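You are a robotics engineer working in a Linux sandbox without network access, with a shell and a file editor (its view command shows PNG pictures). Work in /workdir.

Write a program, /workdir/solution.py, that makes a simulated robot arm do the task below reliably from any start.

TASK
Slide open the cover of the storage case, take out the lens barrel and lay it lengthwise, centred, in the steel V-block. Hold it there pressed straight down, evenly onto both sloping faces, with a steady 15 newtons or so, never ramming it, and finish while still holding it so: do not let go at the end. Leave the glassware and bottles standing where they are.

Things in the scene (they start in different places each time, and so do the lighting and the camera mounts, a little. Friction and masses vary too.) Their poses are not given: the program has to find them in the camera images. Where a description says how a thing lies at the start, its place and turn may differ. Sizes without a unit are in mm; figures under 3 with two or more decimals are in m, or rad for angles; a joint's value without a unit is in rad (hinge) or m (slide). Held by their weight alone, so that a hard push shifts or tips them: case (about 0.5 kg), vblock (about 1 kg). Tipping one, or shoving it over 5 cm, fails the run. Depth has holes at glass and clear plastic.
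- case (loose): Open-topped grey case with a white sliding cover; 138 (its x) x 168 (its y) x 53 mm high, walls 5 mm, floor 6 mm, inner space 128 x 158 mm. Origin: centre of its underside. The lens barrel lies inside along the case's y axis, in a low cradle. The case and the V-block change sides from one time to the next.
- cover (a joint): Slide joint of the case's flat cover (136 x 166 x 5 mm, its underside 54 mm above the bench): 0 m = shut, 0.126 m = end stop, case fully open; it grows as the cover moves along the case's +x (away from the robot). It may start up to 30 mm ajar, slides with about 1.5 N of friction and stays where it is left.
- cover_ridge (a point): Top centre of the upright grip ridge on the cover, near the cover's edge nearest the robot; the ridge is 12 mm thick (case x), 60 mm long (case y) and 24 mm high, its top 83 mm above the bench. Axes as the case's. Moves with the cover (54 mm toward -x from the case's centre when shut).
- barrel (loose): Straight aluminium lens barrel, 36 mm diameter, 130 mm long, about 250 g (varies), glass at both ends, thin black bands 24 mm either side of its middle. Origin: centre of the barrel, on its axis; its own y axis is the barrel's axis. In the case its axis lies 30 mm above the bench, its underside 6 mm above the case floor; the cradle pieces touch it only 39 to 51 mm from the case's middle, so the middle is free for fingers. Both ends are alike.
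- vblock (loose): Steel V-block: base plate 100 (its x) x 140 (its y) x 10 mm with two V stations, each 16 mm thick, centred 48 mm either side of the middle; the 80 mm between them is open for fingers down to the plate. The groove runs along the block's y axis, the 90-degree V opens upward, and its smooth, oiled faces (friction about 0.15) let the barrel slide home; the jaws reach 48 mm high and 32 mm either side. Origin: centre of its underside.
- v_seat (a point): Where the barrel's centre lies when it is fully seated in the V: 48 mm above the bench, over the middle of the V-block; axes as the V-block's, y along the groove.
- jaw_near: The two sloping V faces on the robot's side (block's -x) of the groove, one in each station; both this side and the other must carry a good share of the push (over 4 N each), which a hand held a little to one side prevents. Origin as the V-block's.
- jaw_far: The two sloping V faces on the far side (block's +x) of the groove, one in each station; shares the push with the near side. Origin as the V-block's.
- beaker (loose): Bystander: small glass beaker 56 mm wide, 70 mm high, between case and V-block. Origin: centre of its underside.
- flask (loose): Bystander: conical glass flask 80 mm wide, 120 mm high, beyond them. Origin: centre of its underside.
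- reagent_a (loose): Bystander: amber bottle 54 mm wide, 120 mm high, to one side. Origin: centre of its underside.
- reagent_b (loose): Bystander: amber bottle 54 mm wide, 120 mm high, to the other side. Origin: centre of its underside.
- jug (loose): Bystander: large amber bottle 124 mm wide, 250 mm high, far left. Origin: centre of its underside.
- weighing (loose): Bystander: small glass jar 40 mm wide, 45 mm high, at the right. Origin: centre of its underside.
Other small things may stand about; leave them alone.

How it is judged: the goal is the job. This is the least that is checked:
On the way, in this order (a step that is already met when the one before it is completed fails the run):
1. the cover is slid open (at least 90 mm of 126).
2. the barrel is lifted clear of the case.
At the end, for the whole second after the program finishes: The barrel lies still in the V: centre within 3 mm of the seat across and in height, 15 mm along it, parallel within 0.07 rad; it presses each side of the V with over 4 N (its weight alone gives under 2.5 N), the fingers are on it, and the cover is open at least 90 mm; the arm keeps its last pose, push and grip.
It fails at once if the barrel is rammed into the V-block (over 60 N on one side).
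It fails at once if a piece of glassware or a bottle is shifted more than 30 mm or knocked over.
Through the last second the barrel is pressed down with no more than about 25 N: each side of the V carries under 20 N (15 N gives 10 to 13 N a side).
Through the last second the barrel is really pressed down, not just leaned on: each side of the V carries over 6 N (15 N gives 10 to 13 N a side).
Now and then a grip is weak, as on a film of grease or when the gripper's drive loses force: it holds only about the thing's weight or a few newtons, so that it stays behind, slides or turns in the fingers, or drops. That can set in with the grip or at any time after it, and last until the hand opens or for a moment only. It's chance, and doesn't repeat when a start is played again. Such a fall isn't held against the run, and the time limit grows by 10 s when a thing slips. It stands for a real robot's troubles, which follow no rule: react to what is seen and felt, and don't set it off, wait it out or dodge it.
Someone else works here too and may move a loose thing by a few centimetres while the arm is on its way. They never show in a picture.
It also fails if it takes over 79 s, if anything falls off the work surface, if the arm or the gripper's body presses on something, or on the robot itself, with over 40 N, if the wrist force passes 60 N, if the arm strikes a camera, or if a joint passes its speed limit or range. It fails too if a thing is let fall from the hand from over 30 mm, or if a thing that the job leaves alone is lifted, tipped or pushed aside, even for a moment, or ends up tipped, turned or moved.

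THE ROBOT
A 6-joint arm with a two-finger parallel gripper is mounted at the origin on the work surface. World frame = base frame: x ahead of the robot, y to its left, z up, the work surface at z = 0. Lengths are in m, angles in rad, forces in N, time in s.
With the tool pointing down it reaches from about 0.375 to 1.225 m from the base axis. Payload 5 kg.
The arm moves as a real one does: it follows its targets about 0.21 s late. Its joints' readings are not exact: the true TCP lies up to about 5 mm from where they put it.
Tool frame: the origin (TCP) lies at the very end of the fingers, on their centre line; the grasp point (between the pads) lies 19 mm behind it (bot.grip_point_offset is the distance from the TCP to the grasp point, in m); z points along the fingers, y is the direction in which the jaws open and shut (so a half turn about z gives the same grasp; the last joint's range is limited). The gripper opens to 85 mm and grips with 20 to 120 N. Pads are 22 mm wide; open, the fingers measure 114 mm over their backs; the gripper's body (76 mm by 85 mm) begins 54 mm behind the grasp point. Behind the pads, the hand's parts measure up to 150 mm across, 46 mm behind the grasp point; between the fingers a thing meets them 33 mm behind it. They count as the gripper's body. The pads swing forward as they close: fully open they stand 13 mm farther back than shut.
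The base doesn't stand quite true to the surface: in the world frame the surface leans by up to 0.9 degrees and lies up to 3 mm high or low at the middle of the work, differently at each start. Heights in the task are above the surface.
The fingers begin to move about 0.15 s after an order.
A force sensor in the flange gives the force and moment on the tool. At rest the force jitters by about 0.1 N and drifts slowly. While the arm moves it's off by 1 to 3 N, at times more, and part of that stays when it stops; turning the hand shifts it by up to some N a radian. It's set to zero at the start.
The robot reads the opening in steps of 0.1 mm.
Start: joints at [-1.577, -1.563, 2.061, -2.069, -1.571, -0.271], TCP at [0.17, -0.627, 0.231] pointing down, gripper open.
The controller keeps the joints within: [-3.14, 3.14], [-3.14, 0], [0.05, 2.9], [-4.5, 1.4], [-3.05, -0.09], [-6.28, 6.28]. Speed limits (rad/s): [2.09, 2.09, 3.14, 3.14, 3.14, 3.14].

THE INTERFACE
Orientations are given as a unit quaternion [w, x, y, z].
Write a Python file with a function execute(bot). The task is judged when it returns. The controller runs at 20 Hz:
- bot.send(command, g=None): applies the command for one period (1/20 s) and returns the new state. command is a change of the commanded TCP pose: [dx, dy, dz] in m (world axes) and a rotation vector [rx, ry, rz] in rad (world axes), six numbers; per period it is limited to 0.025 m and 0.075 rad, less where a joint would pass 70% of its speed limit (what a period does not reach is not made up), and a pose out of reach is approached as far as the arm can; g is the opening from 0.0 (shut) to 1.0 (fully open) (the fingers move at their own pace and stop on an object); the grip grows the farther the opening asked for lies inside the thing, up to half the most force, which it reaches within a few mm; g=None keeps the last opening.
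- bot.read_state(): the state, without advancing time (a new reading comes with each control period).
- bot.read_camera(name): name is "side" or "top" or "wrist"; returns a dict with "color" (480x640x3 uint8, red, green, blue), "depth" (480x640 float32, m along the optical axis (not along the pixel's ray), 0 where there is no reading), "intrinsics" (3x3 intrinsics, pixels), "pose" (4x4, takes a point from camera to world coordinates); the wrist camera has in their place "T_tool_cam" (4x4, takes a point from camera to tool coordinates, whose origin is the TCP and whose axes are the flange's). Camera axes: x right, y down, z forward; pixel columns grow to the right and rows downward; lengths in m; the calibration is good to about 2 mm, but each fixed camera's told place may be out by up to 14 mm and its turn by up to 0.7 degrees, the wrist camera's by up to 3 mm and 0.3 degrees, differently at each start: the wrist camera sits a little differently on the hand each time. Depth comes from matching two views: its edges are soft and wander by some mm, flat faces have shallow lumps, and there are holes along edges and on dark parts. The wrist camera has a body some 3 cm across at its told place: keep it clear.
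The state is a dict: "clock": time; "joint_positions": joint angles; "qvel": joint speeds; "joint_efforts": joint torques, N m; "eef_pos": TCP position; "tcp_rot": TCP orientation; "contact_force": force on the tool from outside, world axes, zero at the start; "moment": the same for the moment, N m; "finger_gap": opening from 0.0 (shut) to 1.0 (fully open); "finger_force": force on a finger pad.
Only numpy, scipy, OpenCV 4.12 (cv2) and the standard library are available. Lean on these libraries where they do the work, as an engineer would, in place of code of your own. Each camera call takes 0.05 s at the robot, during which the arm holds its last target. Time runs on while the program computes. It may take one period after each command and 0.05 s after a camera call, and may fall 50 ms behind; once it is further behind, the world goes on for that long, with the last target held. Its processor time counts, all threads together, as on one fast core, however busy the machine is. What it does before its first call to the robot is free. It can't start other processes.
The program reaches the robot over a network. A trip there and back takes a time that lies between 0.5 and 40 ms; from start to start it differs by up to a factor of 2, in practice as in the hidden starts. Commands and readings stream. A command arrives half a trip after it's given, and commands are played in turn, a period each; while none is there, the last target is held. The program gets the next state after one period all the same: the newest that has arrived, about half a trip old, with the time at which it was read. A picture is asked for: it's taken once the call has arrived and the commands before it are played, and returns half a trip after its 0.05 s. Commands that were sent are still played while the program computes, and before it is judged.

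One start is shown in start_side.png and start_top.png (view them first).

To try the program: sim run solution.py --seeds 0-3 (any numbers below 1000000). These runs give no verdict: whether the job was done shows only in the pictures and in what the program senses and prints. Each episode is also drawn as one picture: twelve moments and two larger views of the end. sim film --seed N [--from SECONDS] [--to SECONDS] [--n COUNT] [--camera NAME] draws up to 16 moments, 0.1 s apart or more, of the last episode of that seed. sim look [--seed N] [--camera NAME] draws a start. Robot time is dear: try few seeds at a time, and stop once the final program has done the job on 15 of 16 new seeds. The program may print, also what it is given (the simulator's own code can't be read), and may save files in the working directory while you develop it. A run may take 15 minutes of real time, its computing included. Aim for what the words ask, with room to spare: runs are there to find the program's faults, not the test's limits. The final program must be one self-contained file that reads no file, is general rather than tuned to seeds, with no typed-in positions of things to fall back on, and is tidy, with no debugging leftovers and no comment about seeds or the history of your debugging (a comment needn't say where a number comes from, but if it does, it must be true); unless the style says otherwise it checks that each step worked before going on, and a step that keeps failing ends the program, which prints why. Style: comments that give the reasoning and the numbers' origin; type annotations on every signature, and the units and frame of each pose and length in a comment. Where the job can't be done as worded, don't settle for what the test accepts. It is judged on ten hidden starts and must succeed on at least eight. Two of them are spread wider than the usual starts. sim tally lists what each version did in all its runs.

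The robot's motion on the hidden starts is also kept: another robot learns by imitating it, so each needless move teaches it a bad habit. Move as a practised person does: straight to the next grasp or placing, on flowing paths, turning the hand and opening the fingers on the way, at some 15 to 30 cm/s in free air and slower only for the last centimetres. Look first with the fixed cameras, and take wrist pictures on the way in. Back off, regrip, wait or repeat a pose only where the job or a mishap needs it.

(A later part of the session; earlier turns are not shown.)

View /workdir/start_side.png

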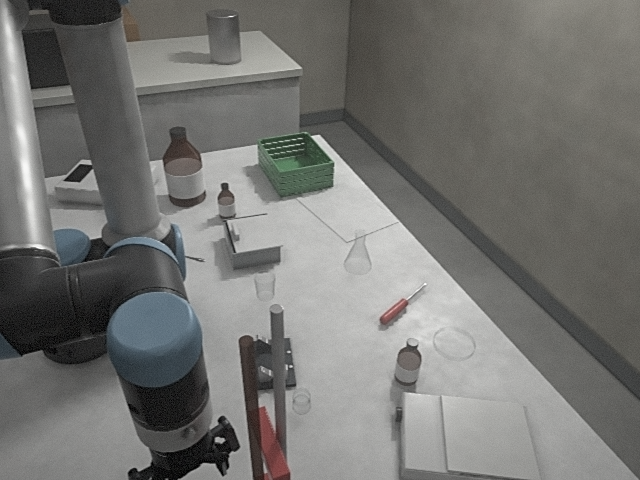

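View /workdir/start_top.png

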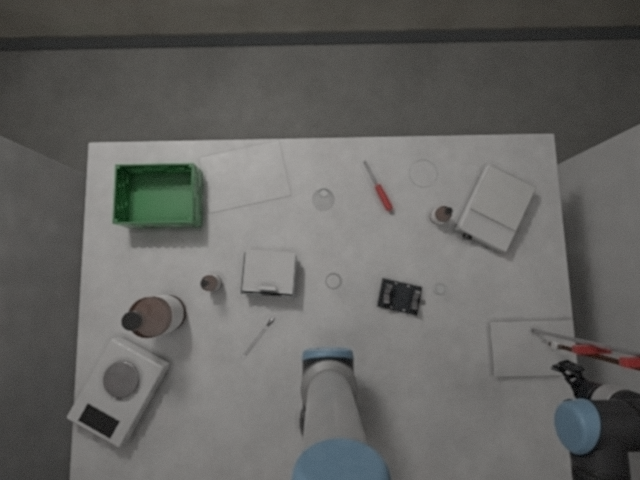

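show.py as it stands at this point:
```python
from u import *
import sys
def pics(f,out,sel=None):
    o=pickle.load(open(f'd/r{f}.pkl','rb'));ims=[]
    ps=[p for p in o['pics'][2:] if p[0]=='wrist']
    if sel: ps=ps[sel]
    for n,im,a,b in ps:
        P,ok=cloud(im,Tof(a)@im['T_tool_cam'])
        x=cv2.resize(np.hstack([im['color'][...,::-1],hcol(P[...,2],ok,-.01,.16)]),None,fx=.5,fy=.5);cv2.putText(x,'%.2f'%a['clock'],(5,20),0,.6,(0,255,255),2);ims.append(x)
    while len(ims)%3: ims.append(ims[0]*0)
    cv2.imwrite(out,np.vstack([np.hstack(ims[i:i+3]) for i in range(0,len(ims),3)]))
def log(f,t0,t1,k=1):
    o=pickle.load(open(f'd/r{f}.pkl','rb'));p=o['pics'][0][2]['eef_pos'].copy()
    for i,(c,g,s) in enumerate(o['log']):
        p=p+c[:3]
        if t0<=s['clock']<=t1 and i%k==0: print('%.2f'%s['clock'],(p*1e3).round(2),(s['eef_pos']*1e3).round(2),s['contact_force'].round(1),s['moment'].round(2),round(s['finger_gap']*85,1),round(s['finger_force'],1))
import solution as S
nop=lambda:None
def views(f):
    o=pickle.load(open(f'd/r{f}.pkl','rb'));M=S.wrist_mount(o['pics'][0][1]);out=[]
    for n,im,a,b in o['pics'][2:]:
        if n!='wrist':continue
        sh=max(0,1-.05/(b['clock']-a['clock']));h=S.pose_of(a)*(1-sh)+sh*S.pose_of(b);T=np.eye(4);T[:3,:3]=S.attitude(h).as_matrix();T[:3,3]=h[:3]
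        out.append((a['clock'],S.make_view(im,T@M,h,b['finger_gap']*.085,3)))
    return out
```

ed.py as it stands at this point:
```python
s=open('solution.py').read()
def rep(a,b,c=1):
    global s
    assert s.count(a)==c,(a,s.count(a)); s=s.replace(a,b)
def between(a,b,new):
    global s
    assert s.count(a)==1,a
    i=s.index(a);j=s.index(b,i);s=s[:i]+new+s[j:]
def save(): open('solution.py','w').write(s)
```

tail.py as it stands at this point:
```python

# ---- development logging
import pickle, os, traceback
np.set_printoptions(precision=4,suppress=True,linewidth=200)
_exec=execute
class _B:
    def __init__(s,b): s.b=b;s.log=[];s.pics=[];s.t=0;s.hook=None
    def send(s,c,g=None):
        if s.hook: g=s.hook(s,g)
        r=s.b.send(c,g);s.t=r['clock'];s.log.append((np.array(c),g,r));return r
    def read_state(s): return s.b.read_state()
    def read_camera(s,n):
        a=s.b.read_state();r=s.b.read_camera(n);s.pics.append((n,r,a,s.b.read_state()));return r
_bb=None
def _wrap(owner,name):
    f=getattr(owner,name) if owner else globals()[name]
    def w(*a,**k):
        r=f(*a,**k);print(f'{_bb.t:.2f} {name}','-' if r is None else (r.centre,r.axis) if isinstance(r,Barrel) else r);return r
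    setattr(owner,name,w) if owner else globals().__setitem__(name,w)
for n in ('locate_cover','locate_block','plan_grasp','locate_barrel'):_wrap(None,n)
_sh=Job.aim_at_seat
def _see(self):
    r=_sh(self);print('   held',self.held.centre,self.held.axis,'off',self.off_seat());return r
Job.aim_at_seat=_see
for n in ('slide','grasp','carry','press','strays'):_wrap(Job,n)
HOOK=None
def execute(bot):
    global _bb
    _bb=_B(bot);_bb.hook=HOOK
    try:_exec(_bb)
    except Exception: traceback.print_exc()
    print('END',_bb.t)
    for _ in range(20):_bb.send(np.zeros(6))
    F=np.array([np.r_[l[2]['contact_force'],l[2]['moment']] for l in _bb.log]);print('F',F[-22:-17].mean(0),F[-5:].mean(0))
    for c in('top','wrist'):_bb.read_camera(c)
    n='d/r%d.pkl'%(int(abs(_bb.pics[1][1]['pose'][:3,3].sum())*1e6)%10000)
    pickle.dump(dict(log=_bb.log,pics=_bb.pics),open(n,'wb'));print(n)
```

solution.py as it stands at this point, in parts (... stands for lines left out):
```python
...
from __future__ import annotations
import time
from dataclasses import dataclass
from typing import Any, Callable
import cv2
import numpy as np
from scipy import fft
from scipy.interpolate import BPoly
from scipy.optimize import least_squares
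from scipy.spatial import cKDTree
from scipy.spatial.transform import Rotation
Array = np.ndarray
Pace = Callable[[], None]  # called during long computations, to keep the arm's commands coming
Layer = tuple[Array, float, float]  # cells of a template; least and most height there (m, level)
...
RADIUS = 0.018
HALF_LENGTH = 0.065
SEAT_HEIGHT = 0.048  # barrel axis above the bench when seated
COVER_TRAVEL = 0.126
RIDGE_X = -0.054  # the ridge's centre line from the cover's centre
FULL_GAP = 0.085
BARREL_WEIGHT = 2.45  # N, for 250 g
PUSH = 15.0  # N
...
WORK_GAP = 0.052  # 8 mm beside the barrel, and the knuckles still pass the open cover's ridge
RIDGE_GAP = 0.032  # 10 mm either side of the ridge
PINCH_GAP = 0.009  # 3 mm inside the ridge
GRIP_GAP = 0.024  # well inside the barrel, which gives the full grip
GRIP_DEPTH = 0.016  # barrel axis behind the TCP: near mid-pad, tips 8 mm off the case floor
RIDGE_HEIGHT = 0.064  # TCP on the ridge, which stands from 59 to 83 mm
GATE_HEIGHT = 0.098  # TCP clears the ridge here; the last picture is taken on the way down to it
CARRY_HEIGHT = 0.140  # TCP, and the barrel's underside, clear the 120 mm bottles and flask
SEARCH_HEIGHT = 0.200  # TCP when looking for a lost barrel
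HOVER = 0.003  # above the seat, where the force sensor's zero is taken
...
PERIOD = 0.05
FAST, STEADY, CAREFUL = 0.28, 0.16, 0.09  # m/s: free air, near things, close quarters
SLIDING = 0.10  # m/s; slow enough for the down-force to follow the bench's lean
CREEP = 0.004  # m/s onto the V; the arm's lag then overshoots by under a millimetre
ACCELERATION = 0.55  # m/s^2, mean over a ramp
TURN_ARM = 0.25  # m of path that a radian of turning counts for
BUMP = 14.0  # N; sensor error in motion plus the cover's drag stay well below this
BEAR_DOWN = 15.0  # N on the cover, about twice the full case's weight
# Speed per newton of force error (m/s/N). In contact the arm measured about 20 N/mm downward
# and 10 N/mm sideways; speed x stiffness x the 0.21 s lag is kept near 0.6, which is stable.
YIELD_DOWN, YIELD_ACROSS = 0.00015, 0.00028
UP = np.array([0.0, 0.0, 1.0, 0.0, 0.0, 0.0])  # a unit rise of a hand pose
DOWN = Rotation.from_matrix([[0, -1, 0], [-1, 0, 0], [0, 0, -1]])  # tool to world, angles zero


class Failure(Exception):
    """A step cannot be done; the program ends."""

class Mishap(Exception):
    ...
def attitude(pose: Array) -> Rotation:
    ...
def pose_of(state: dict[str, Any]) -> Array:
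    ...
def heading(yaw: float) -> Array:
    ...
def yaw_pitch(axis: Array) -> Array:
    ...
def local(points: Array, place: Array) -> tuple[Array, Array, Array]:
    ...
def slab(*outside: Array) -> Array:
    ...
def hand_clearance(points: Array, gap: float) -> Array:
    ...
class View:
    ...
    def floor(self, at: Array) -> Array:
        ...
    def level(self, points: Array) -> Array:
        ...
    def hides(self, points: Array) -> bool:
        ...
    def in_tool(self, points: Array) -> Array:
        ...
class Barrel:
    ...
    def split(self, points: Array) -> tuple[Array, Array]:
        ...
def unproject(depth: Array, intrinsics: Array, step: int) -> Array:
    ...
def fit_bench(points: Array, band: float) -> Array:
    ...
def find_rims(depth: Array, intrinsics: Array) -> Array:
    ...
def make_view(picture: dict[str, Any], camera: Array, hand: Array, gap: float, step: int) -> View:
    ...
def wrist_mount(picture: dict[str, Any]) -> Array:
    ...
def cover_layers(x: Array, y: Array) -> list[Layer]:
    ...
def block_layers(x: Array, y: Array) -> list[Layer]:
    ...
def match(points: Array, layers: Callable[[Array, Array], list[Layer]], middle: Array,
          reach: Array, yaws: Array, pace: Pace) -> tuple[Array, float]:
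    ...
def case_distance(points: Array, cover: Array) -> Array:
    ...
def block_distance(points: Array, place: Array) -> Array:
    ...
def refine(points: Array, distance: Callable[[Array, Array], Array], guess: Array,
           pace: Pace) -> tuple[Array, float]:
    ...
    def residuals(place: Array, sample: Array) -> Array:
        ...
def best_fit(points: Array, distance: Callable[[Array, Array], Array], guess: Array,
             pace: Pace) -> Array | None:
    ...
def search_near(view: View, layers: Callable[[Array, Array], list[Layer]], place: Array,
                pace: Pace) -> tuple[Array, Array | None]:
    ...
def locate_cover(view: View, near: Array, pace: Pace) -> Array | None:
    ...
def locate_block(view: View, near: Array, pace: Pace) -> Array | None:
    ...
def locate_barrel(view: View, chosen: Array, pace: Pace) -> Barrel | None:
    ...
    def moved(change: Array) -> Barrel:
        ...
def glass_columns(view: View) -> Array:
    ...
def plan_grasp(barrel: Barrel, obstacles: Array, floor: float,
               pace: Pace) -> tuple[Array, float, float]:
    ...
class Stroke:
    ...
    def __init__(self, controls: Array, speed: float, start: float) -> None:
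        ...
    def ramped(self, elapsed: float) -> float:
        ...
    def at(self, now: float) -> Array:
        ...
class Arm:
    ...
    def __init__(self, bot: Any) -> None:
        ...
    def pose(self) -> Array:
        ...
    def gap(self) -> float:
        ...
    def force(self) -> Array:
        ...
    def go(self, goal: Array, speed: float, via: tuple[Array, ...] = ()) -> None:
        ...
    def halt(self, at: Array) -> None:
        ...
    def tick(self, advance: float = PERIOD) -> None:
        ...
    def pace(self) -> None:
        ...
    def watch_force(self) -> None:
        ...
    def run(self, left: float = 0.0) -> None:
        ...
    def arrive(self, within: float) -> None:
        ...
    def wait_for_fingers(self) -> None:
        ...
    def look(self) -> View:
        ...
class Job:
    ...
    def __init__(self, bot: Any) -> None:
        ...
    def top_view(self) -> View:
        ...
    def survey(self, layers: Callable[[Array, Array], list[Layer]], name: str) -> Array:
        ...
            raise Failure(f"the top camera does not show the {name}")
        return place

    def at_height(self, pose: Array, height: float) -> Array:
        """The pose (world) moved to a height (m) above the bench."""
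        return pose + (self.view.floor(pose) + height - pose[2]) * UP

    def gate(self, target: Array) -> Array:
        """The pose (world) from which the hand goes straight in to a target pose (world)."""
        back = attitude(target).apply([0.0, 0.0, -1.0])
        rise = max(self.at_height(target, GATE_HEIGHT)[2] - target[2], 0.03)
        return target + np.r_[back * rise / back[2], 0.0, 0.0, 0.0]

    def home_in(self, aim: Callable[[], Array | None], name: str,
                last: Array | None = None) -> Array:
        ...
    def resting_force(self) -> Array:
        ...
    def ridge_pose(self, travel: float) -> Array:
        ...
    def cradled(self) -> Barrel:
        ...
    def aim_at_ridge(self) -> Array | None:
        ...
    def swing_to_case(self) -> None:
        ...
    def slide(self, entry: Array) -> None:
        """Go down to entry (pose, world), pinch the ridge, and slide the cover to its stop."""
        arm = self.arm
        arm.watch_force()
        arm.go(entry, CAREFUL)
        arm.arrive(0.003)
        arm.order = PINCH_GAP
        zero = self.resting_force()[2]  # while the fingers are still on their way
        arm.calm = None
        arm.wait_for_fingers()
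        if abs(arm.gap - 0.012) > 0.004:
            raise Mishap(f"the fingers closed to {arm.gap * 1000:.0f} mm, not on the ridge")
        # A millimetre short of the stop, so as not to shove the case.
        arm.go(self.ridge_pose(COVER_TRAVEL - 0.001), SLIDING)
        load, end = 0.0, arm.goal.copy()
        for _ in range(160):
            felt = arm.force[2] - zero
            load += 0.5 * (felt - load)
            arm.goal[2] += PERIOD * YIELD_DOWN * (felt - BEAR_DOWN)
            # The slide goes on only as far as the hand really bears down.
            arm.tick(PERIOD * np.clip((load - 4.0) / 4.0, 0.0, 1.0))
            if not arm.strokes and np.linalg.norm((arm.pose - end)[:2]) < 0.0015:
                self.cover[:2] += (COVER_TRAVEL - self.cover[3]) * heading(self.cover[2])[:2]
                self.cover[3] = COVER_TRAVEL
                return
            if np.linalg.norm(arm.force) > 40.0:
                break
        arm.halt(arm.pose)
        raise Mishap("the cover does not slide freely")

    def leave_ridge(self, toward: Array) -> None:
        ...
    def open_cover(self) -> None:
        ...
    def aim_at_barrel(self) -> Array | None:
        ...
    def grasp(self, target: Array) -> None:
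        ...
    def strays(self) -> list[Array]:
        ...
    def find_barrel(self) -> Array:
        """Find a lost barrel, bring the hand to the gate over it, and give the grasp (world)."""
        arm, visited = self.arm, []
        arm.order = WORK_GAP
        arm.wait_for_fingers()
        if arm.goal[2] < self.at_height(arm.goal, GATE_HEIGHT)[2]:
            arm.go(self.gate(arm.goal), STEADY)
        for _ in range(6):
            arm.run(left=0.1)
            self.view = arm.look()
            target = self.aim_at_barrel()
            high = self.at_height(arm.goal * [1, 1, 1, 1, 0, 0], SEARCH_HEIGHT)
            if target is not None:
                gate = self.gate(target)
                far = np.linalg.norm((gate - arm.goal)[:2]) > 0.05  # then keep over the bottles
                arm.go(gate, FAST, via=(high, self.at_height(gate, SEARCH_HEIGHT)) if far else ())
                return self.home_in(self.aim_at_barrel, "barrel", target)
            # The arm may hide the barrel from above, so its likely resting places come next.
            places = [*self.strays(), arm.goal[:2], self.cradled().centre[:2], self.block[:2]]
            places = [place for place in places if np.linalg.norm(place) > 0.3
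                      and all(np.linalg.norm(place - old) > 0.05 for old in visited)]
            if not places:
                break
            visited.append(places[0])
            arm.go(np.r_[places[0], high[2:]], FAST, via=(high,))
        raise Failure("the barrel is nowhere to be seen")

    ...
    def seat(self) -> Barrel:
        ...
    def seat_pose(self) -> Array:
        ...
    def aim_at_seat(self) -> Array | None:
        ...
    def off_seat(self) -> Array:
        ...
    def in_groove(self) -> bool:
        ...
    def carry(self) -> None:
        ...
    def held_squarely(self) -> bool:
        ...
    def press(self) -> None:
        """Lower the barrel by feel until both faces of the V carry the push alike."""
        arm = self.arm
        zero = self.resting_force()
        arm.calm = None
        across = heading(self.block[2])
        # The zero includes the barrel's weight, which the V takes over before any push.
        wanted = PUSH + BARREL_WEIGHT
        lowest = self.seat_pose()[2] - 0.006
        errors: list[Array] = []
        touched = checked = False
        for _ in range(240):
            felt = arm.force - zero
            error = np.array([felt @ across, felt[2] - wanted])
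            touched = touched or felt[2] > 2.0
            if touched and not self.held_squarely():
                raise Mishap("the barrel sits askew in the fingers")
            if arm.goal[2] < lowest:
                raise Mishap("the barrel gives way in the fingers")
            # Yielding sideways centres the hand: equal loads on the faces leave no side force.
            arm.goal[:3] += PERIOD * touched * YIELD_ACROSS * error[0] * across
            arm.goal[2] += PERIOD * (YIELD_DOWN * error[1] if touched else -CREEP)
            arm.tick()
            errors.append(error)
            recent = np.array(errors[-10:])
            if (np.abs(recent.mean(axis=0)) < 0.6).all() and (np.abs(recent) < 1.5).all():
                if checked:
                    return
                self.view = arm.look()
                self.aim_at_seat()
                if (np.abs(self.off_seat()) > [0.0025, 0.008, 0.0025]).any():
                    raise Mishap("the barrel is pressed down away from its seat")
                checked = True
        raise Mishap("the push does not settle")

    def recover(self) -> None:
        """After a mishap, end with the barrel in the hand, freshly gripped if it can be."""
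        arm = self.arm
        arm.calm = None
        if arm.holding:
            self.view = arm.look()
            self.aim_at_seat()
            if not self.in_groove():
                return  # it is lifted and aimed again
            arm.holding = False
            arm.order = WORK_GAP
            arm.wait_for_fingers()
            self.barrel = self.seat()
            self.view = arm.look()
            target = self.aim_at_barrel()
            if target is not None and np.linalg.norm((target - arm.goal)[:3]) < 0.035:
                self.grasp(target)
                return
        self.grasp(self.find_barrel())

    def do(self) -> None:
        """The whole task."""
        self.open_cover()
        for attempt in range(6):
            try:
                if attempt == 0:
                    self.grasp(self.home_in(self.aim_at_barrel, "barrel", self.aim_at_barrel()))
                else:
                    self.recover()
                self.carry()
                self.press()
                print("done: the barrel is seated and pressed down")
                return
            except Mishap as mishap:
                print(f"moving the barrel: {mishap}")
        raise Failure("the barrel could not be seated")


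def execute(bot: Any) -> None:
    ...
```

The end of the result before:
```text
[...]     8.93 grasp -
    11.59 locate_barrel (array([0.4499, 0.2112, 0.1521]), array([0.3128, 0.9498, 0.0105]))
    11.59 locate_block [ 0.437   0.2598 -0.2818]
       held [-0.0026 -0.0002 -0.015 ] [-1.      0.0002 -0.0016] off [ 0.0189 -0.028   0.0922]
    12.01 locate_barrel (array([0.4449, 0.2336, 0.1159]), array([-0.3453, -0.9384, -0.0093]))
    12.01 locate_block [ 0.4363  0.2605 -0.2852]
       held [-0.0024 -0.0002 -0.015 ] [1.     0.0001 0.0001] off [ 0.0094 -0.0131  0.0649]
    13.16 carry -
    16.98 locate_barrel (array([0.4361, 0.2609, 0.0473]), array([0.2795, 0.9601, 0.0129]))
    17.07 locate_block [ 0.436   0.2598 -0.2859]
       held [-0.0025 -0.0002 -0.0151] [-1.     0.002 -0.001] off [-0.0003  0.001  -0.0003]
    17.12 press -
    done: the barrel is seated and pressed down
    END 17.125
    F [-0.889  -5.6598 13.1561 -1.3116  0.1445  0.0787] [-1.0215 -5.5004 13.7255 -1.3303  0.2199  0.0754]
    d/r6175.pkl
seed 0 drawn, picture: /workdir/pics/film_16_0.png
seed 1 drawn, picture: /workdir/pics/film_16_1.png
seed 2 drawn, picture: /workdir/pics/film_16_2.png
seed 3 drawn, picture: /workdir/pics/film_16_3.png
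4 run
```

```bash
cd /workdir; python3 -c "
from show import *
log(5232,14.3,19,2);print();log(5232,43.4,48,3);print();log(6175,13.2,18,3);print();log(2177,9.8,11.5,1);print();log(5232,5.3,7.5,2);log(1258,4.3,6.5,2)"
```

```text
14.34 [494.18 -76.31  42.  ] [493.94 -76.19  42.51] [-0.2 -0.1 -2.7] [-0.01 -0.03 -0.  ] 34.1 59.9
14.44 [494.18 -76.31  42.  ] [493.98 -76.2   42.06] [ 0.2 -0.1 -2.7] [-0.01 -0.02  0.01] 34.1 59.9
14.54 [494.18 -76.31  41.8 ] [494.   -76.21  41.92] [-0.  -0.3 -2.5] [-0.01 -0.   -0.  ] 34.1 59.9
14.64 [494.18 -76.31  41.4 ] [494.01 -76.22  41.84] [-0.1 -0.5 -2.8] [-0.01 -0.02 -0.  ] 34.1 59.9
14.74 [494.18 -76.31  41.  ] [494.02 -76.22  41.63] [ 0.  -0.2 -3. ] [-0.   -0.01 -0.  ] 34.1 59.9
14.84 [494.18 -76.31  40.6 ] [494.01 -76.21  41.3 ] [-0.  -0.3 -2.7] [-0.01 -0.02 -0.  ] 34.1 59.9
14.94 [494.18 -76.31  40.2 ] [494.01 -76.21  40.92] [ 0.1 -0.5 -2.7] [-0.01 -0.03 -0.  ] 34.1 59.9
15.04 [494.18 -76.31  39.8 ] [494.01 -76.21  40.53] [-0.2 -0.1 -2.8] [-0.01 -0.01  0.01] 34.1 59.9
15.14 [494.18 -76.31  39.4 ] [494.01 -76.22  40.13] [-0.5  0.  -2.6] [-0.01 -0.01 -0.01] 34.1 59.9
15.24 [494.18 -76.31  39.  ] [494.01 -76.21  39.73] [ 0.2 -0.  -2.4] [-0.01 -0.01 -0.  ] 34.1 59.9
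15.34 [494.18 -76.31  38.6 ] [494.01 -76.21  39.33] [-0.2 -0.3 -2.6] [-0.03 -0.02 -0.  ] 34.1 59.9
15.44 [494.18 -76.31  38.2 ] [494.01 -76.21  38.94] [-0.2 -0.4 -2.5] [-0.02 -0.01 -0.01] 34.1 59.9
15.54 [494.18 -76.31  37.8 ] [494.01 -76.21  38.54] [-0.3 -0.6 -2.6] [-0.03 -0.   -0.  ] 34.1 59.9
15.64 [494.18 -76.31  37.4 ] [493.99 -76.25  38.16] [-1.6 -0.7  1. ] [-0.08  0.55 -0.02] 34.1 60.3
15.74 [494.11 -76.32  37.23] [494.22 -76.36  37.97] [-2.9  1.3 10.1] [ 0.41  1.02 -0.01] 34.1 61.1
15.84 [494.04 -76.34  37.17] [494.5  -76.5   37.89] [-4.3  2.3 14.9] [0.61 1.25 0.01] 34.1 61.6
15.94 [493.93 -76.36  37.19] [494.63 -76.61  37.85] [-4.7  3.  17.8] [0.73 1.34 0.01] 34.1 61.9
16.04 [493.81 -76.38  37.24] [494.64 -76.66  37.84] [-4.5  2.8 18.5] [0.79 1.3  0.  ] 34.1 62.0
16.14 [493.71 -76.4   37.29] [494.62 -76.67  37.85] [-2.4  3.2 16.3] [ 0.8   0.74 -0.01] 34.1 61.9
16.24 [493.68 -76.4   37.3 ] [494.58 -76.67  37.88] [ 0.   2.8 12.7] [ 0.76 -0.05 -0.01] 34.1 61.5
16.34 [493.71 -76.4   37.26] [494.55 -76.67  37.9 ] [2.3 2.6 9.7] [ 0.71 -0.63 -0.01] 34.1 61.2
16.44 [493.79 -76.38  37.18] [494.54 -76.67  37.9 ] [2.3 2.7 9.7] [ 0.74 -0.72 -0.02] 34.1 61.2
16.54 [493.86 -76.37  37.11] [494.56 -76.66  37.88] [ 0.9  3.2 12.3] [ 0.87 -0.31 -0.02] 34.1 61.4
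16.64 [493.89 -76.36  37.09] [494.6  -76.64  37.84] [-1.5  4.4 16.4] [ 1.1   0.38 -0.01] 34.1 61.7
16.74 [493.85 -76.37  37.13] [494.63 -76.63  37.82] [-3.2  4.8 19.3] [ 1.3   0.9  -0.01] 34.1 62.1
16.84 [493.78 -76.38  37.2 ] [494.63 -76.63  37.81] [-3.4  5.1 19.5] [ 1.33  1.   -0.01] 34.1 62.1
16.94 [493.72 -76.39  37.26] [494.61 -76.64  37.83] [-2.4  4.5 17.3] [1.2  0.59 0.  ] 34.1 62.1
17.04 [493.69 -76.4   37.29] [494.58 -76.67  37.86] [-0.3  3.5 14. ] [ 0.98 -0.03  0.  ] 34.1 61.7
17.14 [493.72 -76.39  37.26] [494.56 -76.68  37.88] [ 1.9  3.2 10.8] [ 0.77 -0.52  0.  ] 34.1 61.4
17.24 [493.79 -76.38  37.2 ] [494.55 -76.68  37.89] [ 2.5  3.  10.1] [ 0.73 -0.66 -0.02] 34.1 61.3
17.34 [493.86 -76.37  37.13] [494.57 -76.67  37.88] [ 1.2  3.2 12. ] [ 0.82 -0.32 -0.01] 34.1 61.3
17.44 [493.9  -76.36  37.1 ] [494.6  -76.64  37.85] [-1.1  3.7 15.4] [ 1.04  0.27 -0.02] 34.1 61.7
17.54 [493.88 -76.37  37.13] [494.62 -76.62  37.82] [-2.9  4.4 19. ] [ 1.25  0.84 -0.02] 34.1 62.0
17.64 [493.81 -76.38  37.19] [494.63 -76.63  37.81] [-3.6  4.4 19.4] [ 1.28  1.01 -0.01] 34.1 62.1
17.74 [493.74 -76.39  37.26] [494.62 -76.64  37.83] [-2.9  4.2 17.6] [ 1.2   0.7  -0.01] 34.1 62.1
17.84 [493.7  -76.4   37.28] [494.59 -76.66  37.86] [-0.5  3.8 14. ] [ 1.   0.1 -0. ] 34.1 61.7
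17.94 [493.71 -76.4   37.26] [494.56 -76.68  37.88] [ 1.5  2.7 10.7] [ 0.76 -0.48 -0.02] 34.1 61.4
18.04 [493.77 -76.39  37.19] [494.55 -76.68  37.89] [2.3 2.7 9.8] [ 0.73 -0.66 -0.  ] 34.1 61.3
18.14 [493.84 -76.37  37.12] [494.57 -76.67  37.88] [ 1.3  2.8 11.8] [ 0.81 -0.39 -0.03] 34.1 61.3
18.24 [493.87 -76.37  37.09] [494.59 -76.65  37.85] [-0.9  3.5 14.8] [ 1.01  0.2  -0.01] 34.1 61.6
18.34 [493.86 -76.37  37.11] [494.62 -76.63  37.82] [-2.7  4.2 18.2] [ 1.24  0.76 -0.02] 34.1 62.0
18.44 [493.8  -76.38  37.17] [494.63 -76.63  37.81] [-3.2  4.7 19.3] [ 1.33  0.96 -0.02] 34.1 62.1
18.54 [493.73 -76.39  37.23] [494.62 -76.64  37.82] [-2.5  4.4 18.1] [ 1.27  0.71 -0.01] 34.1 62.1
18.64 [493.69 -76.4   37.27] [494.6  -76.66  37.85] [-0.9  3.6 14.9] [1.07 0.14 0.  ] 34.1 61.8
18.74 [493.7  -76.4   37.26] [494.57 -76.68  37.88] [ 1.2  2.9 11.4] [ 0.86 -0.4  -0.  ] 34.1 61.5
18.84 [493.76 -76.39  37.2 ] [494.56 -76.68  37.89] [2.  2.6 9.6] [ 0.74 -0.66 -0.01] 34.1 61.3
18.94 [493.83 -76.37  37.13] [494.56 -76.67  37.88] [ 1.7  2.5 11.3] [ 0.8  -0.46 -0.01] 34.1 61.3

43.46 [495.18 -74.72  40.82] [494.92 -74.57  40.35] [-0.2  0.4 -2.8] [ 0.   -0.   -0.01] 34.1 59.9
43.61 [495.18 -74.72  40.62] [494.99 -74.61  40.6 ] [-0.4  0.1 -2.8] [ 0.01 -0.    0.  ] 34.1 59.9
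43.76 [495.18 -74.72  40.02] [495.01 -74.62  40.55] [-0.4  0.6 -2.6] [ 0.02 -0.01  0.  ] 34.4 46.7
43.91 [495.18 -74.72  39.42] [495.01 -74.62  40.12] [ 0.1  0.2 -2.8] [ 0.02 -0.01  0.  ] 34.4 46.1
44.06 [495.18 -74.72  38.82] [495.01 -74.62  39.55] [ 0.2 -0.3 -2.8] [-0.02 -0.02 -0.  ] 34.4 46.1
44.21 [495.18 -74.72  38.22] [495.01 -74.62  38.96] [ 0.   0.  -3.2] [ 0.   -0.01 -0.  ] 34.4 46.1
44.36 [495.18 -74.72  37.62] [495.01 -74.62  38.36] [-0.4 -0.1 -3.3] [ 0. -0. -0.] 34.4 46.1
44.51 [495.18 -74.72  37.02] [495.01 -74.61  37.76] [ 0.1  0.2 -3.4] [ 0. -0. -0.] 34.4 46.2
44.66 [495.18 -74.72  36.42] [495.13 -74.66  37.25] [-1.6  1.1  3.7] [ 0.28  0.54 -0.02] 34.4 45.8
44.81 [495.07 -74.74  36.18] [495.18 -74.79  36.79] [-3.2 -0.3  4.6] [-0.09  0.82 -0.01] 34.4 46.2
44.96 [494.96 -74.76  35.96] [495.16 -74.85  36.44] [-2.4 -0.5  4.5] [-0.11  0.65 -0.01] 34.4 46.1
45.11 [494.86 -74.77  35.73] [495.14 -74.88  36.23] [-1.6 -0.5  4.1] [-0.1   0.42 -0.02] 34.4 46.1
45.26 [494.81 -74.78  35.5 ] [495.12 -74.9   36.03] [-0.4 -0.3  4.2] [ 0.    0.17 -0.02] 34.4 46.1
45.41 [494.79 -74.79  35.27] [495.11 -74.92  35.84] [-0.1  0.1  4.3] [ 0.03  0.05 -0.02] 34.4 46.1
45.56 [494.79 -74.79  35.04] [495.1  -74.94  35.62] [-0.1 -0.3  4.3] [ 0.04 -0.01 -0.03] 34.5 46.1
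45.71 [494.78 -74.79  34.81] [495.11 -74.95  35.41] [-0.1 -0.   4.7] [ 0.02 -0.03 -0.02] 34.5 46.1
45.86 [494.78 -74.79  34.58] [495.11 -74.96  35.18] [0.1 0.1 4.4] [ 0.02 -0.05 -0.01] 34.5 46.1
46.01 [494.8  -74.79  34.35] [495.11 -74.96  34.95] [0.2 0.4 4.4] [ 0.03 -0.05 -0.02] 34.5 46.1
46.16 [494.81 -74.78  34.12] [495.11 -74.96  34.72] [0.1 0.1 4.2] [ 0.   -0.04 -0.02] 34.5 46.1
46.31 [494.81 -74.78  33.89] [495.11 -74.95  34.48] [ 0.1 -0.   4.3] [ 0.01 -0.01 -0.02] 34.5 46.1
46.46 [494.81 -74.78  33.66] [495.12 -74.95  34.25] [-0.   0.1  4.3] [ 0.    0.02 -0.03] 34.5 46.1
46.61 [494.81 -74.78  33.43] [495.12 -74.95  34.02] [ 0.1 -0.1  4.2] [ 0.02 -0.01 -0.02] 34.5 46.1
46.76 [494.81 -74.78  33.21] [495.12 -74.95  33.79] [-0.1  0.   4.5] [-0.   -0.01 -0.02] 34.5 46.1
46.91 [494.82 -74.78  32.98] [495.12 -74.95  33.56] [0.2 0.2 4.5] [ 0.01 -0.02 -0.03] 34.5 46.1
47.06 [494.83 -74.78  32.76] [495.12 -74.95  33.34] [0.  0.4 4.2] [ 0.02 -0.01 -0.03] 34.5 46.1
47.21 [494.83 -74.78  32.53] [495.13 -74.95  33.11] [-0.2  0.4  4.5] [ 0.03  0.01 -0.02] 34.5 46.1
47.36 [494.83 -74.78  32.31] [495.12 -74.94  32.88] [-0.   0.3  4.7] [ 0.01 -0.   -0.02] 34.5 46.1
47.51 [494.84 -74.78  32.09] [495.13 -74.94  32.66] [-0.1 -0.   4.9] [ 0.    0.01 -0.01] 34.5 46.1
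47.66 [494.83 -74.78  31.87] [495.13 -74.94  32.44] [-0.2  0.1  4.5] [-0.01 -0.01 -0.02] 34.5 46.1
47.89 [494.83 -74.78  31.79] [495.13 -74.94  32.12] [0.7 0.  4.6] [-0.01 -0.04 -0.02] 34.5 46.1

13.26 [435.47 258.4   36.16] [435.26 258.35  36.39] [-0.2 -1.2 -3.3] [-0.02 -0.03 -0.01] 34.1 59.8
13.41 [435.47 258.4   35.96] [435.29 258.37  36.1 ] [ 0.2 -1.  -3.3] [-0.02 -0.02  0.  ] 34.1 59.8
13.56 [435.47 258.4   35.36] [435.31 258.37  35.93] [ 0.  -0.6 -3.5] [-0.02 -0.01  0.01] 34.1 59.8
13.71 [435.47 258.4   34.76] [435.31 258.37  35.46] [ 0.3 -0.7 -3.1] [-0.01 -0.02  0.  ] 34.1 59.8
13.86 [435.47 258.4   34.16] [435.3  258.37  34.89] [ 0.2 -1.  -2.9] [-0.02 -0.02 -0.01] 34.1 59.8
14.01 [435.47 258.4   33.56] [435.31 258.37  34.29] [ 0.1 -0.5 -2.7] [-0.02 -0.02 -0.  ] 34.1 59.8
14.16 [435.47 258.4   32.96] [435.29 258.38  33.7 ] [-1.2 -0.  -1.1] [0.08 0.26 0.04] 34.1 60.0
14.31 [435.38 258.42  32.57] [435.27 258.44  33.14] [-2.6  0.5  1.3] [0.26 0.72 0.05] 34.1 60.3
14.46 [435.27 258.46  32.27] [435.21 258.46  32.67] [-2.6  0.1  1.4] [0.24 0.74 0.04] 34.1 60.3
14.61 [435.15 258.49  31.99] [435.2 258.5  32.4] [-3.2  0.1  4. ] [0.14 0.84 0.08] 34.1 60.5
14.76 [435.   258.54  31.79] [435.29 258.54  32.27] [-5.2 -1.2  9.8] [-0.2   1.3   0.05] 34.1 61.1
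14.91 [434.8  258.59  31.72] [435.36 258.58  32.22] [-5.8 -2.4 13.9] [-0.49  1.48  0.04] 34.1 61.5
15.06 [434.61 258.65  31.71] [435.34 258.61  32.2 ] [-4.9 -3.6 14.3] [-0.77  1.2   0.07] 34.1 61.6
15.21 [434.49 258.68  31.69] [435.3  258.63  32.21] [-2.5 -4.  11.6] [-0.93  0.51  0.06] 34.1 61.4
15.36 [434.47 258.69  31.61] [435.27 258.64  32.22] [-0.9 -4.5 10.5] [-1.03  0.08  0.06] 34.1 61.2
15.51 [434.48 258.69  31.53] [435.27 258.65  32.2 ] [-1.3 -5.  12.2] [-1.16  0.28  0.07] 34.1 61.4
15.66 [434.45 258.69  31.5 ] [435.28 258.66  32.17] [-2.7 -5.5 15.4] [-1.25  0.67  0.08] 34.1 61.7
15.81 [434.4  258.71  31.52] [435.29 258.66  32.16] [-3.1 -5.5 16.2] [-1.29  0.78  0.06] 34.1 61.8
15.96 [434.35 258.72  31.55] [435.27 258.67  32.17] [-2.1 -5.6 14.6] [-1.31  0.49  0.08] 34.1 61.7
16.11 [434.35 258.72  31.54] [435.26 258.67  32.18] [-0.9 -5.6 12.7] [-1.28  0.13  0.08] 34.1 61.5
16.26 [434.39 258.71  31.49] [435.26 258.67  32.18] [-0.7 -5.7 13.4] [-1.31  0.16  0.08] 34.1 61.5
16.41 [434.4  258.71  31.48] [435.27 258.67  32.16] [-2.  -6.  15.1] [-1.35  0.46  0.08] 34.1 61.6
16.56 [434.38 258.72  31.5 ] [435.28 258.66  32.15] [-2.8 -6.1 15.9] [-1.43  0.64  0.08] 34.1 61.7
16.71 [434.35 258.73  31.52] [435.28 258.66  32.16] [-2.  -6.1 15.1] [-1.4   0.48  0.09] 34.1 61.7
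16.93 [434.34 258.73  31.53] [435.26 258.68  32.18] [-1.  -5.5 13.2] [-1.31  0.18  0.07] 34.1 61.6
17.07 [434.34 258.73  31.53] [435.25 258.68  32.18] [-0.8 -5.7 13.2] [-1.31  0.14  0.07] 34.1 61.6
17.23 [434.35 258.72  31.52] [435.26 258.68  32.18] [-1.  -5.6 13.3] [-1.32  0.15  0.07] 34.1 61.6
17.38 [434.35 258.72  31.52] [435.26 258.68  32.17] [-0.9 -5.7 13.6] [-1.32  0.21  0.07] 34.1 61.6
17.52 [434.35 258.72  31.52] [435.26 258.67  32.18] [-1.  -5.6 13.3] [-1.34  0.22  0.08] 34.1 61.6
17.68 [434.35 258.72  31.52] [435.26 258.67  32.17] [-1.1 -5.9 13.8] [-1.34  0.22  0.09] 34.1 61.6
17.82 [434.35 258.72  31.52] [435.26 258.67  32.17] [-1.2 -5.5 13.3] [-1.33  0.22  0.07] 34.1 61.6
17.98 [434.35 258.72  31.52] [435.26 258.67  32.17] [-1.  -5.4 13.8] [-1.33  0.22  0.08] 34.1 61.6

9.83 [524.91 142.63  16.51] [524.8  142.6   17.79] [-0.5 -0.7 -0.2] [-0.   -0.02  0.01] 52.0 0.0
9.88 [524.91 142.63  16.51] [524.83 142.61  17.24] [-0.5 -0.7 -0.6] [ 0.   -0.01  0.02] 52.0 0.0
9.93 [524.91 142.63  16.51] [524.86 142.62  16.93] [-0.7 -1.2 -0.8] [-0.02 -0.02  0.02] 48.5 0.0
9.98 [524.91 142.63  16.51] [524.88 142.62  16.75] [-0.8 -1.1 -0.6] [-0.   -0.02  0.03] 41.3 0.0
10.03 [524.91 142.63  16.51] [524.93 142.62  16.67] [-3.8 -2.6 18.3] [-0.49  0.66  0.01] 34.3 54.3
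10.08 [524.91 142.63  16.51] [525.29 142.57  16.87] [-1.7 -1.4  7.1] [-0.14  0.34  0.01] 34.2 58.9
10.13 [524.91 142.63  16.62] [525.3  142.58  16.86] [-2.1 -1.6  7.7] [-0.14  0.45  0.02] 34.2 59.0
10.18 [524.91 142.62  17.43] [525.3  142.58  16.86] [-2.5 -1.8  8. ] [-0.15  0.5   0.02] 34.2 59.0
10.23 [524.9  142.6   19.54] [525.29 142.58  16.86] [-0.2 -1.5  3.3] [-0.11 -0.16  0.06] 34.2 59.2
10.28 [524.89 142.58  23.44] [525.18 142.59  16.95] [-0.2 -0.8 -3. ] [-0.   -0.06  0.01] 34.8 32.1
10.33 [524.88 142.53  29.4 ] [524.85 142.6   17.35] [-0.2 -0.9 -2.3] [-0.02 -0.05  0.01] 35.4 13.6
10.38 [524.86 142.48  37.5 ] [524.73 142.59  18.69] [-0.6 -0.5 -1.8] [-0.03 -0.06  0.01] 35.4 11.9
10.43 [524.83 142.4   47.58] [524.67 142.56  21.27] [-0.4 -1.4 -2.1] [-0.03 -0.05  0.02] 35.4 11.2
10.48 [524.8  142.32  59.25] [524.64 142.51  25.37] [-1.  -1.  -3.1] [-0.02 -0.06  0.02] 35.4 10.3
10.53 [524.77 142.23  71.99] [524.65 142.48  31.2 ] [-0.7 -0.8 -1.8] [0.01 0.02 0.03] 35.4 6.5
10.58 [524.74 142.13  85.12] [524.78 142.43  38.86] [ 0.1 -1.1  1.1] [-0.    0.04  0.02] 31.9 3.8
10.63 [524.71 142.04  97.97] [524.95 142.35  48.14] [-0.  -0.8 -2.9] [-0.01 -0.01  0.02] 24.8 0.0
10.68 [524.71 142.04  97.97] [525.07 142.27  58.72] [ 0.  -0.3 -2. ] [-0.01 -0.01  0.01] 24.1 0.0
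10.73 [524.71 142.04  97.97] [525.25 142.2   70.1 ] [-0.9 -1.   0. ] [-0.   -0.02  0.02] 24.0 0.0
10.78 [524.71 142.04  97.97] [525.56 142.14  80.17] [-0.6 -1.1  1.5] [-0.01 -0.04  0.01] 24.0 0.0
10.83 [524.71 142.04  97.97] [525.64 142.1   87.24] [-0.9 -2.2  1.6] [-0.   -0.02  0.03] 27.6 0.0
10.88 [524.71 142.04  97.97] [525.48 142.08  91.68] [-1.2 -1.5  0.7] [-0.02 -0.01  0.02] 34.8 0.0
10.93 [524.71 142.04  97.97] [525.27 142.07  94.33] [-0.4 -1.4  0.1] [-0.   -0.01  0.02] 42.2 0.0
10.98 [524.71 142.04  97.97] [525.08 142.06  95.87] [-0.1 -1.2  0.1] [-0.   -0.    0.03] 49.6 0.0
11.03 [524.71 142.04  97.97] [524.95 142.05  96.76] [-0.2 -1.8 -0.1] [ 0.01 -0.02  0.03] 51.9 0.0
11.08 [524.71 142.04  97.97] [524.86 142.05  97.28] [-0.2 -1.4  0.1] [-0.01 -0.    0.02] 52.0 0.0
11.13 [524.71 142.04  98.2 ] [524.8  142.05  97.57] [-0.1 -1.1 -0.2] [-0.01 -0.02  0.01] 52.0 0.0
11.18 [524.7  142.02  99.74] [524.77 142.04  97.75] [-0.  -1.1 -0.1] [0.   0.   0.02] 52.0 0.0
11.23 [524.69 141.99 103.3 ] [524.74 142.04  97.9 ] [-0.5 -0.9 -0.3] [-0.01 -0.02  0.02] 52.0 0.0
11.28 [524.67 141.93 108.73] [524.66 142.04  98.27] [-0.6 -0.5  0.2] [-0.01 -0.01  0.01] 52.0 0.0
11.33 [524.65 141.86 115.07] [524.59 142.02  99.35] [-0.8 -1.4 -1.1] [-0.   -0.    0.03] 52.0 0.0
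11.38 [524.62 141.8  120.96] [524.53 142.   101.54] [-0.8 -1.9 -1.4] [-0.01 -0.01  0.02] 52.0 0.0
11.43 [524.61 141.75 125.22] [524.51 141.96 104.99] [-0.5 -0.4 -0.7] [-0.01 -0.01  0.02] 52.0 0.0
11.48 [524.6  141.73 127.41] [524.56 141.91 109.43] [-0.4 -1.2 -0.6] [-0.01 -0.    0.02] 52.0 0.0

5.33 [414.07 220.01  72.4 ] [413.99 219.99  73.43] [ 2.7 -1.2 -1. ] [-0.02 -0.1   0.  ] 31.9 0.0
5.42 [414.07 220.01  72.4 ] [414.03 220.    72.74] [ 2.5 -1.4 -0.3] [-0.04 -0.11 -0.  ] 29.6 0.0
5.53 [414.07 220.01  72.4 ] [414.05 220.    72.51] [ 2.6 -1.7 -0.2] [-0.04 -0.09  0.01] 15.0 0.0
5.62 [414.07 220.01  72.4 ] [414.29 219.98  72.63] [ 0.4 -2.6  6.2] [-0.43  0.5  -0.06] 10.5 58.8
5.72 [414.07 220.01  72.28] [414.3  219.98  72.62] [ 0.4 -3.1  6.5] [-0.47  0.55 -0.07] 10.5 58.9
5.83 [414.92 219.69  72.16] [414.33 219.98  72.61] [ 0.2 -3.4  7.3] [-0.57  0.58 -0.06] 10.5 59.0
5.92 [420.94 217.48  72.09] [414.59 219.85  72.58] [-0.1 -4.5  9.6] [-0.87  0.75 -0.08] 10.5 59.3
6.03 [430.31 214.03  72.08] [416.37 219.24  72.55] [-1.2 -3.4 11.3] [-0.82  0.86 -0.08] 10.5 59.5
6.12 [439.7  210.58  72.08] [421.67 217.33  72.49] [-0.9 -3.4  9.4] [-0.72  0.82 -0.1 ] 10.5 59.4
6.22 [449.09 207.13  72.05] [429.44 214.5   72.47] [-1.1 -4.7  8.6] [-0.67  0.74 -0.11] 10.5 59.3
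6.33 [458.47 203.68  72.01] [438.25 211.27  72.44] [-1.1 -3.5  9.2] [-0.6   0.71 -0.08] 10.5 59.2
6.42 [467.86 200.23  71.97] [447.44 207.89  72.41] [-1.5 -3.2  7.7] [-0.59  0.71 -0.09] 10.5 59.1
6.53 [477.24 196.78  71.92] [456.75 204.46  72.37] [-0.8 -4.1  7.5] [-0.59  0.67 -0.08] 10.5 59.1
6.62 [486.63 193.33  71.87] [466.13 201.01  72.34] [-1.  -3.   8.4] [-0.56  0.69 -0.07] 10.5 59.1
6.72 [496.01 189.88  71.83] [475.51 197.56  72.3 ] [ 0.4 -3.1  8.4] [-0.55  0.68 -0.05] 10.5 59.1
6.83 [505.4  186.42  71.78] [484.9  194.11  72.27] [ 0.5 -3.1  8.3] [-0.55  0.67 -0.07] 10.5 59.2
6.92 [514.78 182.97  71.74] [494.3  190.65  72.23] [-1.  -2.4  9. ] [-0.52  0.68 -0.06] 10.5 59.2
7.03 [524.16 179.53  71.71] [503.7 187.2  72.2] [-0.1 -3.7  7.8] [-0.52  0.67 -0.04] 10.5 59.2
7.12 [530.49 177.2   71.65] [513.09 183.75  72.17] [-0.6 -2.2  9.6] [-0.46  0.64 -0.05] 10.5 59.2
7.22 [531.08 176.98  71.57] [521.9  180.51  72.16] [ 0.7 -2.5  7.8] [-0.43  0.55 -0.05] 10.5 59.1
7.33 [531.08 176.98  71.47] [527.78 178.35  72.17] [ 1.1 -3.2  9.6] [-0.5   0.53 -0.08] 10.5 59.4
7.42 [531.08 176.98  71.4 ] [530.33 177.41  72.13] [ 0.1 -3.1 10.8] [-0.54  0.57 -0.08] 10.5 59.6
4.36 [ 539.94 -184.25   67.52] [ 539.83 -184.19   70.25] [-0.3  0.6 -0.5] [ 0.01 -0.01 -0.03] 31.9 0.0
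4.46 [ 539.94 -184.25   67.52] [ 539.86 -184.21   68.44] [-0.6 -0.3 -0.1] [ 0.01 -0.   -0.01] 31.9 0.0
4.56 [ 539.94 -184.25   67.52] [ 539.9  -184.23   67.82] [-0.3  0.1 -0.4] [ 0.02 -0.01 -0.01] 28.4 0.0
4.66 [ 539.94 -184.25   67.52] [ 539.92 -184.24   67.62] [-0.4 -0.3 -0.5] [ 0.01 -0.01 -0.01] 13.7 0.0
4.76 [ 539.94 -184.25   67.52] [ 540.05 -184.29   67.72] [-1.8  2.1  6.1] [ 0.58  0.69 -0.03] 10.6 58.9
4.86 [ 539.94 -184.25   67.39] [ 540.06 -184.29   67.72] [-2.3  2.3  6.5] [ 0.61  0.73 -0.04] 10.6 58.9
4.96 [ 540.57 -184.15   67.26] [ 540.09 -184.3    67.7 ] [-2.6  2.7  7.7] [ 0.78  0.76 -0.04] 10.6 59.1
5.06 [ 546.31 -183.23   67.11] [ 540.32 -184.21   67.67] [-2.9  4.3 10.7] [ 1.18  0.89 -0.04] 10.6 59.5
5.16 [ 556.14 -181.66   66.98] [ 542.17 -183.92   67.62] [-3.5  5.2 13.3] [ 1.48  1.04 -0.03] 10.6 59.8
5.26 [ 566.01 -180.08   66.87] [ 547.77 -183.09   67.56] [-3.3  5.7 11.3] [1.32 1.   0.02] 10.6 59.8
5.36 [ 575.89 -178.49   66.73] [ 555.95 -181.84   67.45] [-3.   3.6 11.5] [1.23 0.97 0.02] 10.6 59.7
5.46 [ 585.76 -176.91   66.59] [ 565.24 -180.38   67.32] [-2.9  4.3 11.2] [1.2  0.94 0.02] 10.6 59.6
5.56 [ 595.64 -175.33   66.45] [ 574.89 -178.83   67.18] [-1.8  4.2 11.1] [1.18 0.93 0.  ] 10.6 59.6
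5.66 [ 605.51 -173.75   66.31] [ 584.73 -177.27   67.1 ] [-2.8  4.8 11.5] [ 1.26  0.93 -0.03] 10.6 59.7
5.76 [ 615.38 -172.17   66.16] [ 594.61 -175.7    66.98] [-2.9  4.8 11.7] [ 1.27  0.94 -0.03] 10.6 59.7
5.86 [ 625.26 -170.59   66.03] [ 604.5  -174.11   66.86] [-2.9  4.2 12. ] [ 1.28  0.95 -0.05] 10.6 59.7
5.96 [ 634.91 -169.04   65.9 ] [ 614.39 -172.53   66.74] [-3.8  4.6 11.5] [ 1.3   0.95 -0.07] 10.6 59.7
6.06 [ 639.52 -168.31   65.81] [ 624.22 -170.96   66.63] [-1.8  4.4 12.6] [ 1.29  0.91 -0.07] 10.6 59.7
6.16 [ 639.64 -168.29   65.77] [ 632.63 -169.61   66.53] [-1.9  5.  11.4] [ 1.3   0.81 -0.09] 10.6 59.7
6.26 [ 639.64 -168.29   65.73] [ 637.3  -168.85   66.46] [-2.6  5.5 12.9] [ 1.28  0.82 -0.08] 10.6 59.8
6.36 [ 639.64 -168.29   65.72] [ 639.18 -168.55   66.45] [-2.9  4.9 13. ] [ 1.22  0.81 -0.08] 10.6 59.8
6.46 [ 639.64 -168.29   65.72] [ 639.85 -168.44   66.43] [-3.2  4.8 13.6] [ 1.25  0.84 -0.08] 10.6 59.9
```

```bash
cd /workdir; python3 - <<'E'
from ed import *
between("# Speed per newton","UP = np.array","""# Force control. Seated, the arm measured up to about 45 N/mm in its stiffest direction and rang
# at 0.00018 m/s/N. Sliding the cover it is softer, being free to move along the slide.
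SEAT_YIELD, SLIDE_YIELD = 0.00011, 0.00015  # m/s of target motion per N of force error
SEAT_SPRING = 0.000012  # m of target offset per N of error; offsets about half the arm's lag
""")
rep("PERIOD * YIELD_DOWN * (felt","PERIOD * SLIDE_YIELD * (felt")
between('''        across = heading(self.block[2])
        # The zero''','''    def recover''','''        # The zero includes the barrel's weight, which the V takes over before any push.
        # Equal loads on the two faces leave no side force, so yielding to it centres the hand.
        wanted = np.array([0.0, 0.0, PUSH + BARREL_WEIGHT])
        errors: list[Array] = []  # N, world; one for each period since the touch
        checked = False
        for _ in range(180):
            error = arm.force - zero - wanted
            if self.off_seat()[2] < -0.0025:
                raise Mishap("the barrel gives way in the fingers")
            if not errors and arm.force[2] - zero[2] < 3.0:
                arm.goal[2] -= PERIOD * CREEP
                arm.tick()
                continue
            if not self.held_squarely():
                raise Mishap("the barrel sits askew in the fingers")
            change = error - errors[-1] if errors else 0.0
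            arm.goal[:3] += PERIOD * SEAT_YIELD * error + SEAT_SPRING * change
            arm.tick()
            errors.append(error)
            recent = np.array(errors[-8:])
            if (np.abs(recent.mean(axis=0)) < 0.8).all() and (np.abs(recent) < 1.6).all():
                if checked:
                    return
                self.view = arm.look()
                self.aim_at_seat()
                if (np.abs(self.off_seat()) > [0.0025, 0.008, 0.0025]).any():
                    raise Mishap("the barrel is pressed down away from its seat")
                checked = True
        raise Mishap("the push does not settle")

''')
rep('''        if arm.goal[2] < self.at_height(arm.goal, GATE_HEIGHT)[2]:
            arm.go(self.gate(arm.goal), STEADY)
''','''        arm.go(self.gate(arm.goal, 0.0), STEADY)
''')
rep('''    def gate(self, target: Array) -> Array:
        """The pose (world) from which the hand goes straight in to a target pose (world)."""''','''    def gate(self, target: Array, least: float = 0.03) -> Array:
        """The pose (world), at least least (m) higher, from which to go straight in to target."""''')
rep("- target[2], 0.03)","- target[2], least)")
rep("for attempt in range(6)","for attempt in range(8)")
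save()
t=open('tail.py').read()
t=t.replace("for n in ('locate_cover','locate_block','plan_grasp','locate_barrel')","VERB=0\nfor n in (('locate_cover','locate_block','plan_grasp','locate_barrel') if VERB else ('locate_cover',))")
t=t.replace("print('   held',self.held.centre,self.held.axis,'off',self.off_seat())","print(f'{_bb.t:.2f} held',self.held.centre,self.held.axis,'off',self.off_seat(),'' if r is not None else 'NO BLOCK')")
t+='''
_rf=Job.resting_force
def _r(self):
    z=_rf(self);print('   zero',z);return z
Job.resting_force=_r
'''
open('tail.py','w').write(t)
E
cat solution.py tail.py > dev.py; sim run dev.py --seeds 0,4-6 || sim run dev.py --seeds 4-7
```

```text
seed 0: ran (30.26 s, 0.17 s of it while the program computed)
  peaks (forces smoothed over 0.04 s; joint_speed as a share of its limit): {'wrist_N': 17.44, 'joint_speed': 0.35}
  printed:
    4.29 locate_cover [ 0.4656  0.2008 -0.3543  0.0009]
    4.62 locate_cover [ 0.4647  0.2015 -0.352   0.0002]
       zero [ 2.4229 -1.5408 -0.2719]
    7.57 slide -
    8.90 locate_cover [ 0.5811  0.1584 -0.3517  0.1249]
    10.68 grasp -
    moving the barrel: the barrel slipped out of the fingers
    13.73 grasp -
    16.01 held [-0.0021 -0.0001 -0.0152] [ 1.      0.0006 -0.0006] off [0.0069 0.0087 0.0886] 
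    16.34 held [-0.002  -0.0001 -0.0152] [-1.     -0.0007  0.0007] off [0.0033 0.0033 0.0667] 
    17.49 carry -
       zero [-0.2666 -0.5749 -3.635 ]
    moving the barrel: the barrel gives way in the fingers
    21.37 held [-0.0021 -0.     -0.0173] [-1.      0.0012  0.0003] off [ 0.0001  0.0002 -0.0006] 
    22.64 grasp -
    23.17 held [-0.0004 -0.0001 -0.0158] [-1.     -0.0032 -0.0007] off [-0.0003  0.0007  0.002 ] 
    23.42 carry -
       zero [ 0.106  -0.0882 -2.8607]
    27.75 held [-0.0004 -0.0001 -0.0158] [ 1.     -0.0002  0.0031] off [ 0.0002 -0.0002 -0.0005] 
    27.80 press -
    done: the barrel is seated and pressed down
    END 27.8
    F [-0.5019  0.4573 14.3107  0.162   0.0728 -0.0059] [-0.1941  0.5206 14.0734  0.1759  0.02   -0.0068]
    d/r5232.pkl
seed 4: ran (22.92 s, 0.2 s of it while the program computed)
  peaks (forces smoothed over 0.04 s; joint_speed as a share of its limit): {'wrist_N': 19.4, 'joint_speed': 0.29}
  printed:
    4.73 locate_cover [ 0.5996  0.2519 -0.4305  0.0238]
    5.10 locate_cover [ 0.599   0.2532 -0.4305  0.0237]
       zero [0.0354 1.984  0.0834]
    7.85 slide -
    9.07 locate_cover [ 0.6911  0.2111 -0.4287  0.1249]
    10.78 grasp -
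    13.90 held [-0.0018 -0.     -0.0151] [-1.      0.0022 -0.    ] off [-0.0164  0.0045  0.0861] 
    14.26 held [-0.0017 -0.     -0.0151] [-1.      0.0014  0.0003] off [-0.0099  0.0014  0.064 ] 
    15.41 carry -
       zero [-0.1048  1.6158 -1.7363]
    20.43 held [-0.0018 -0.0001 -0.0152] [-1.      0.0009 -0.0015] off [-0.0001  0.0003 -0.0003] 
    20.48 press -
    done: the barrel is seated and pressed down
    END 20.475
    F [-0.3482  2.2262 15.4288  0.2146  0.057   0.0495] [-0.6169  2.1923 15.4873  0.2072  0.0639  0.0564]
    d/r35.pkl
seed 5: ran (20.77 s, 0.15 s of it while the program computed)
  peaks (forces smoothed over 0.04 s; joint_speed as a share of its limit): {'wrist_N': 15.37, 'joint_speed': 0.32}
  printed:
    2.99 locate_cover [ 0.5658 -0.2774 -0.33    0.0293]
    3.26 locate_cover [ 0.5661 -0.2772 -0.3293  0.0295]
       zero [ 1.7781 -0.5853  0.4099]
    5.96 slide -
    7.22 locate_cover [ 0.6568 -0.3087 -0.3319  0.1251]
    8.89 grasp -
    11.91 held [-0.0021 -0.0001 -0.0152] [ 1.      0.0019 -0.0002] off [-0.002   0.0009  0.0917] 
    12.12 held [-0.0021 -0.0002 -0.0152] [ 1.      0.0018 -0.    ] off [-0.0012  0.0033  0.0697] 
    13.28 carry -
       zero [ 2.1745 -0.7994 -2.4068]
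    18.29 held [-0.0021 -0.0002 -0.0153] [-1.     -0.0033  0.0007] off [ 0.0004 -0.0001 -0.0003] 
    18.34 press -
    done: the barrel is seated and pressed down
    END 18.3417
    F [ 1.4284 -0.6878 14.5756 -0.0391 -0.1722 -0.0848] [ 1.617  -0.7237 14.3749 -0.032  -0.2054 -0.0818]
    d/r525.pkl
seed 6: ran (26.17 s, 0.28 s of it while the program computed)
  peaks (forces smoothed over 0.04 s; joint_speed as a share of its limit): {'wrist_N': 14.91, 'joint_speed': 0.35}
  printed:
    4.46 locate_cover [0.4238 0.2775 0.4266 0.0295]
    4.92 locate_cover [0.4234 0.278  0.4279 0.0294]
       zero [-1.104   0.4573  0.364 ]
    7.62 slide -
    8.93 locate_cover [0.5111 0.3175 0.4249 0.1252]
    10.65 grasp -
    moving the barrel: the barrel slipped out of the fingers
    13.63 grasp -
    17.10 held [-0.0053 -0.0002 -0.0151] [ 1.      0.     -0.0008] off [-0.0018  0.0054  0.0811] 
    17.42 held [-0.0053 -0.0002 -0.0151] [-1.     -0.0001  0.0003] off [-0.0007  0.0029  0.0647] 
    18.57 carry -
       zero [ 0.5635 -0.7535 -2.2608]
    23.68 held [-0.0054 -0.0003 -0.0152] [-1.     -0.0023 -0.0018] off [-0.0001 -0.0003 -0.0003] 
    23.73 press -
    done: the barrel is seated and pressed down
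    END 23.7333
    F [-0.0756 -0.3408 14.6602  0.0995  0.2362 -0.0603] [-0.0541 -0.2329 14.5268  0.0863  0.2206 -0.0497]
    d/r7788.pkl
seed 0 drawn, picture: /workdir/pics/film_20_0.png
seed 4 drawn, picture: /workdir/pics/film_20_4.png
seed 5 drawn, picture: /workdir/pics/film_20_5.png
seed 6 drawn, picture: /workdir/pics/film_20_6.png
4 run
```

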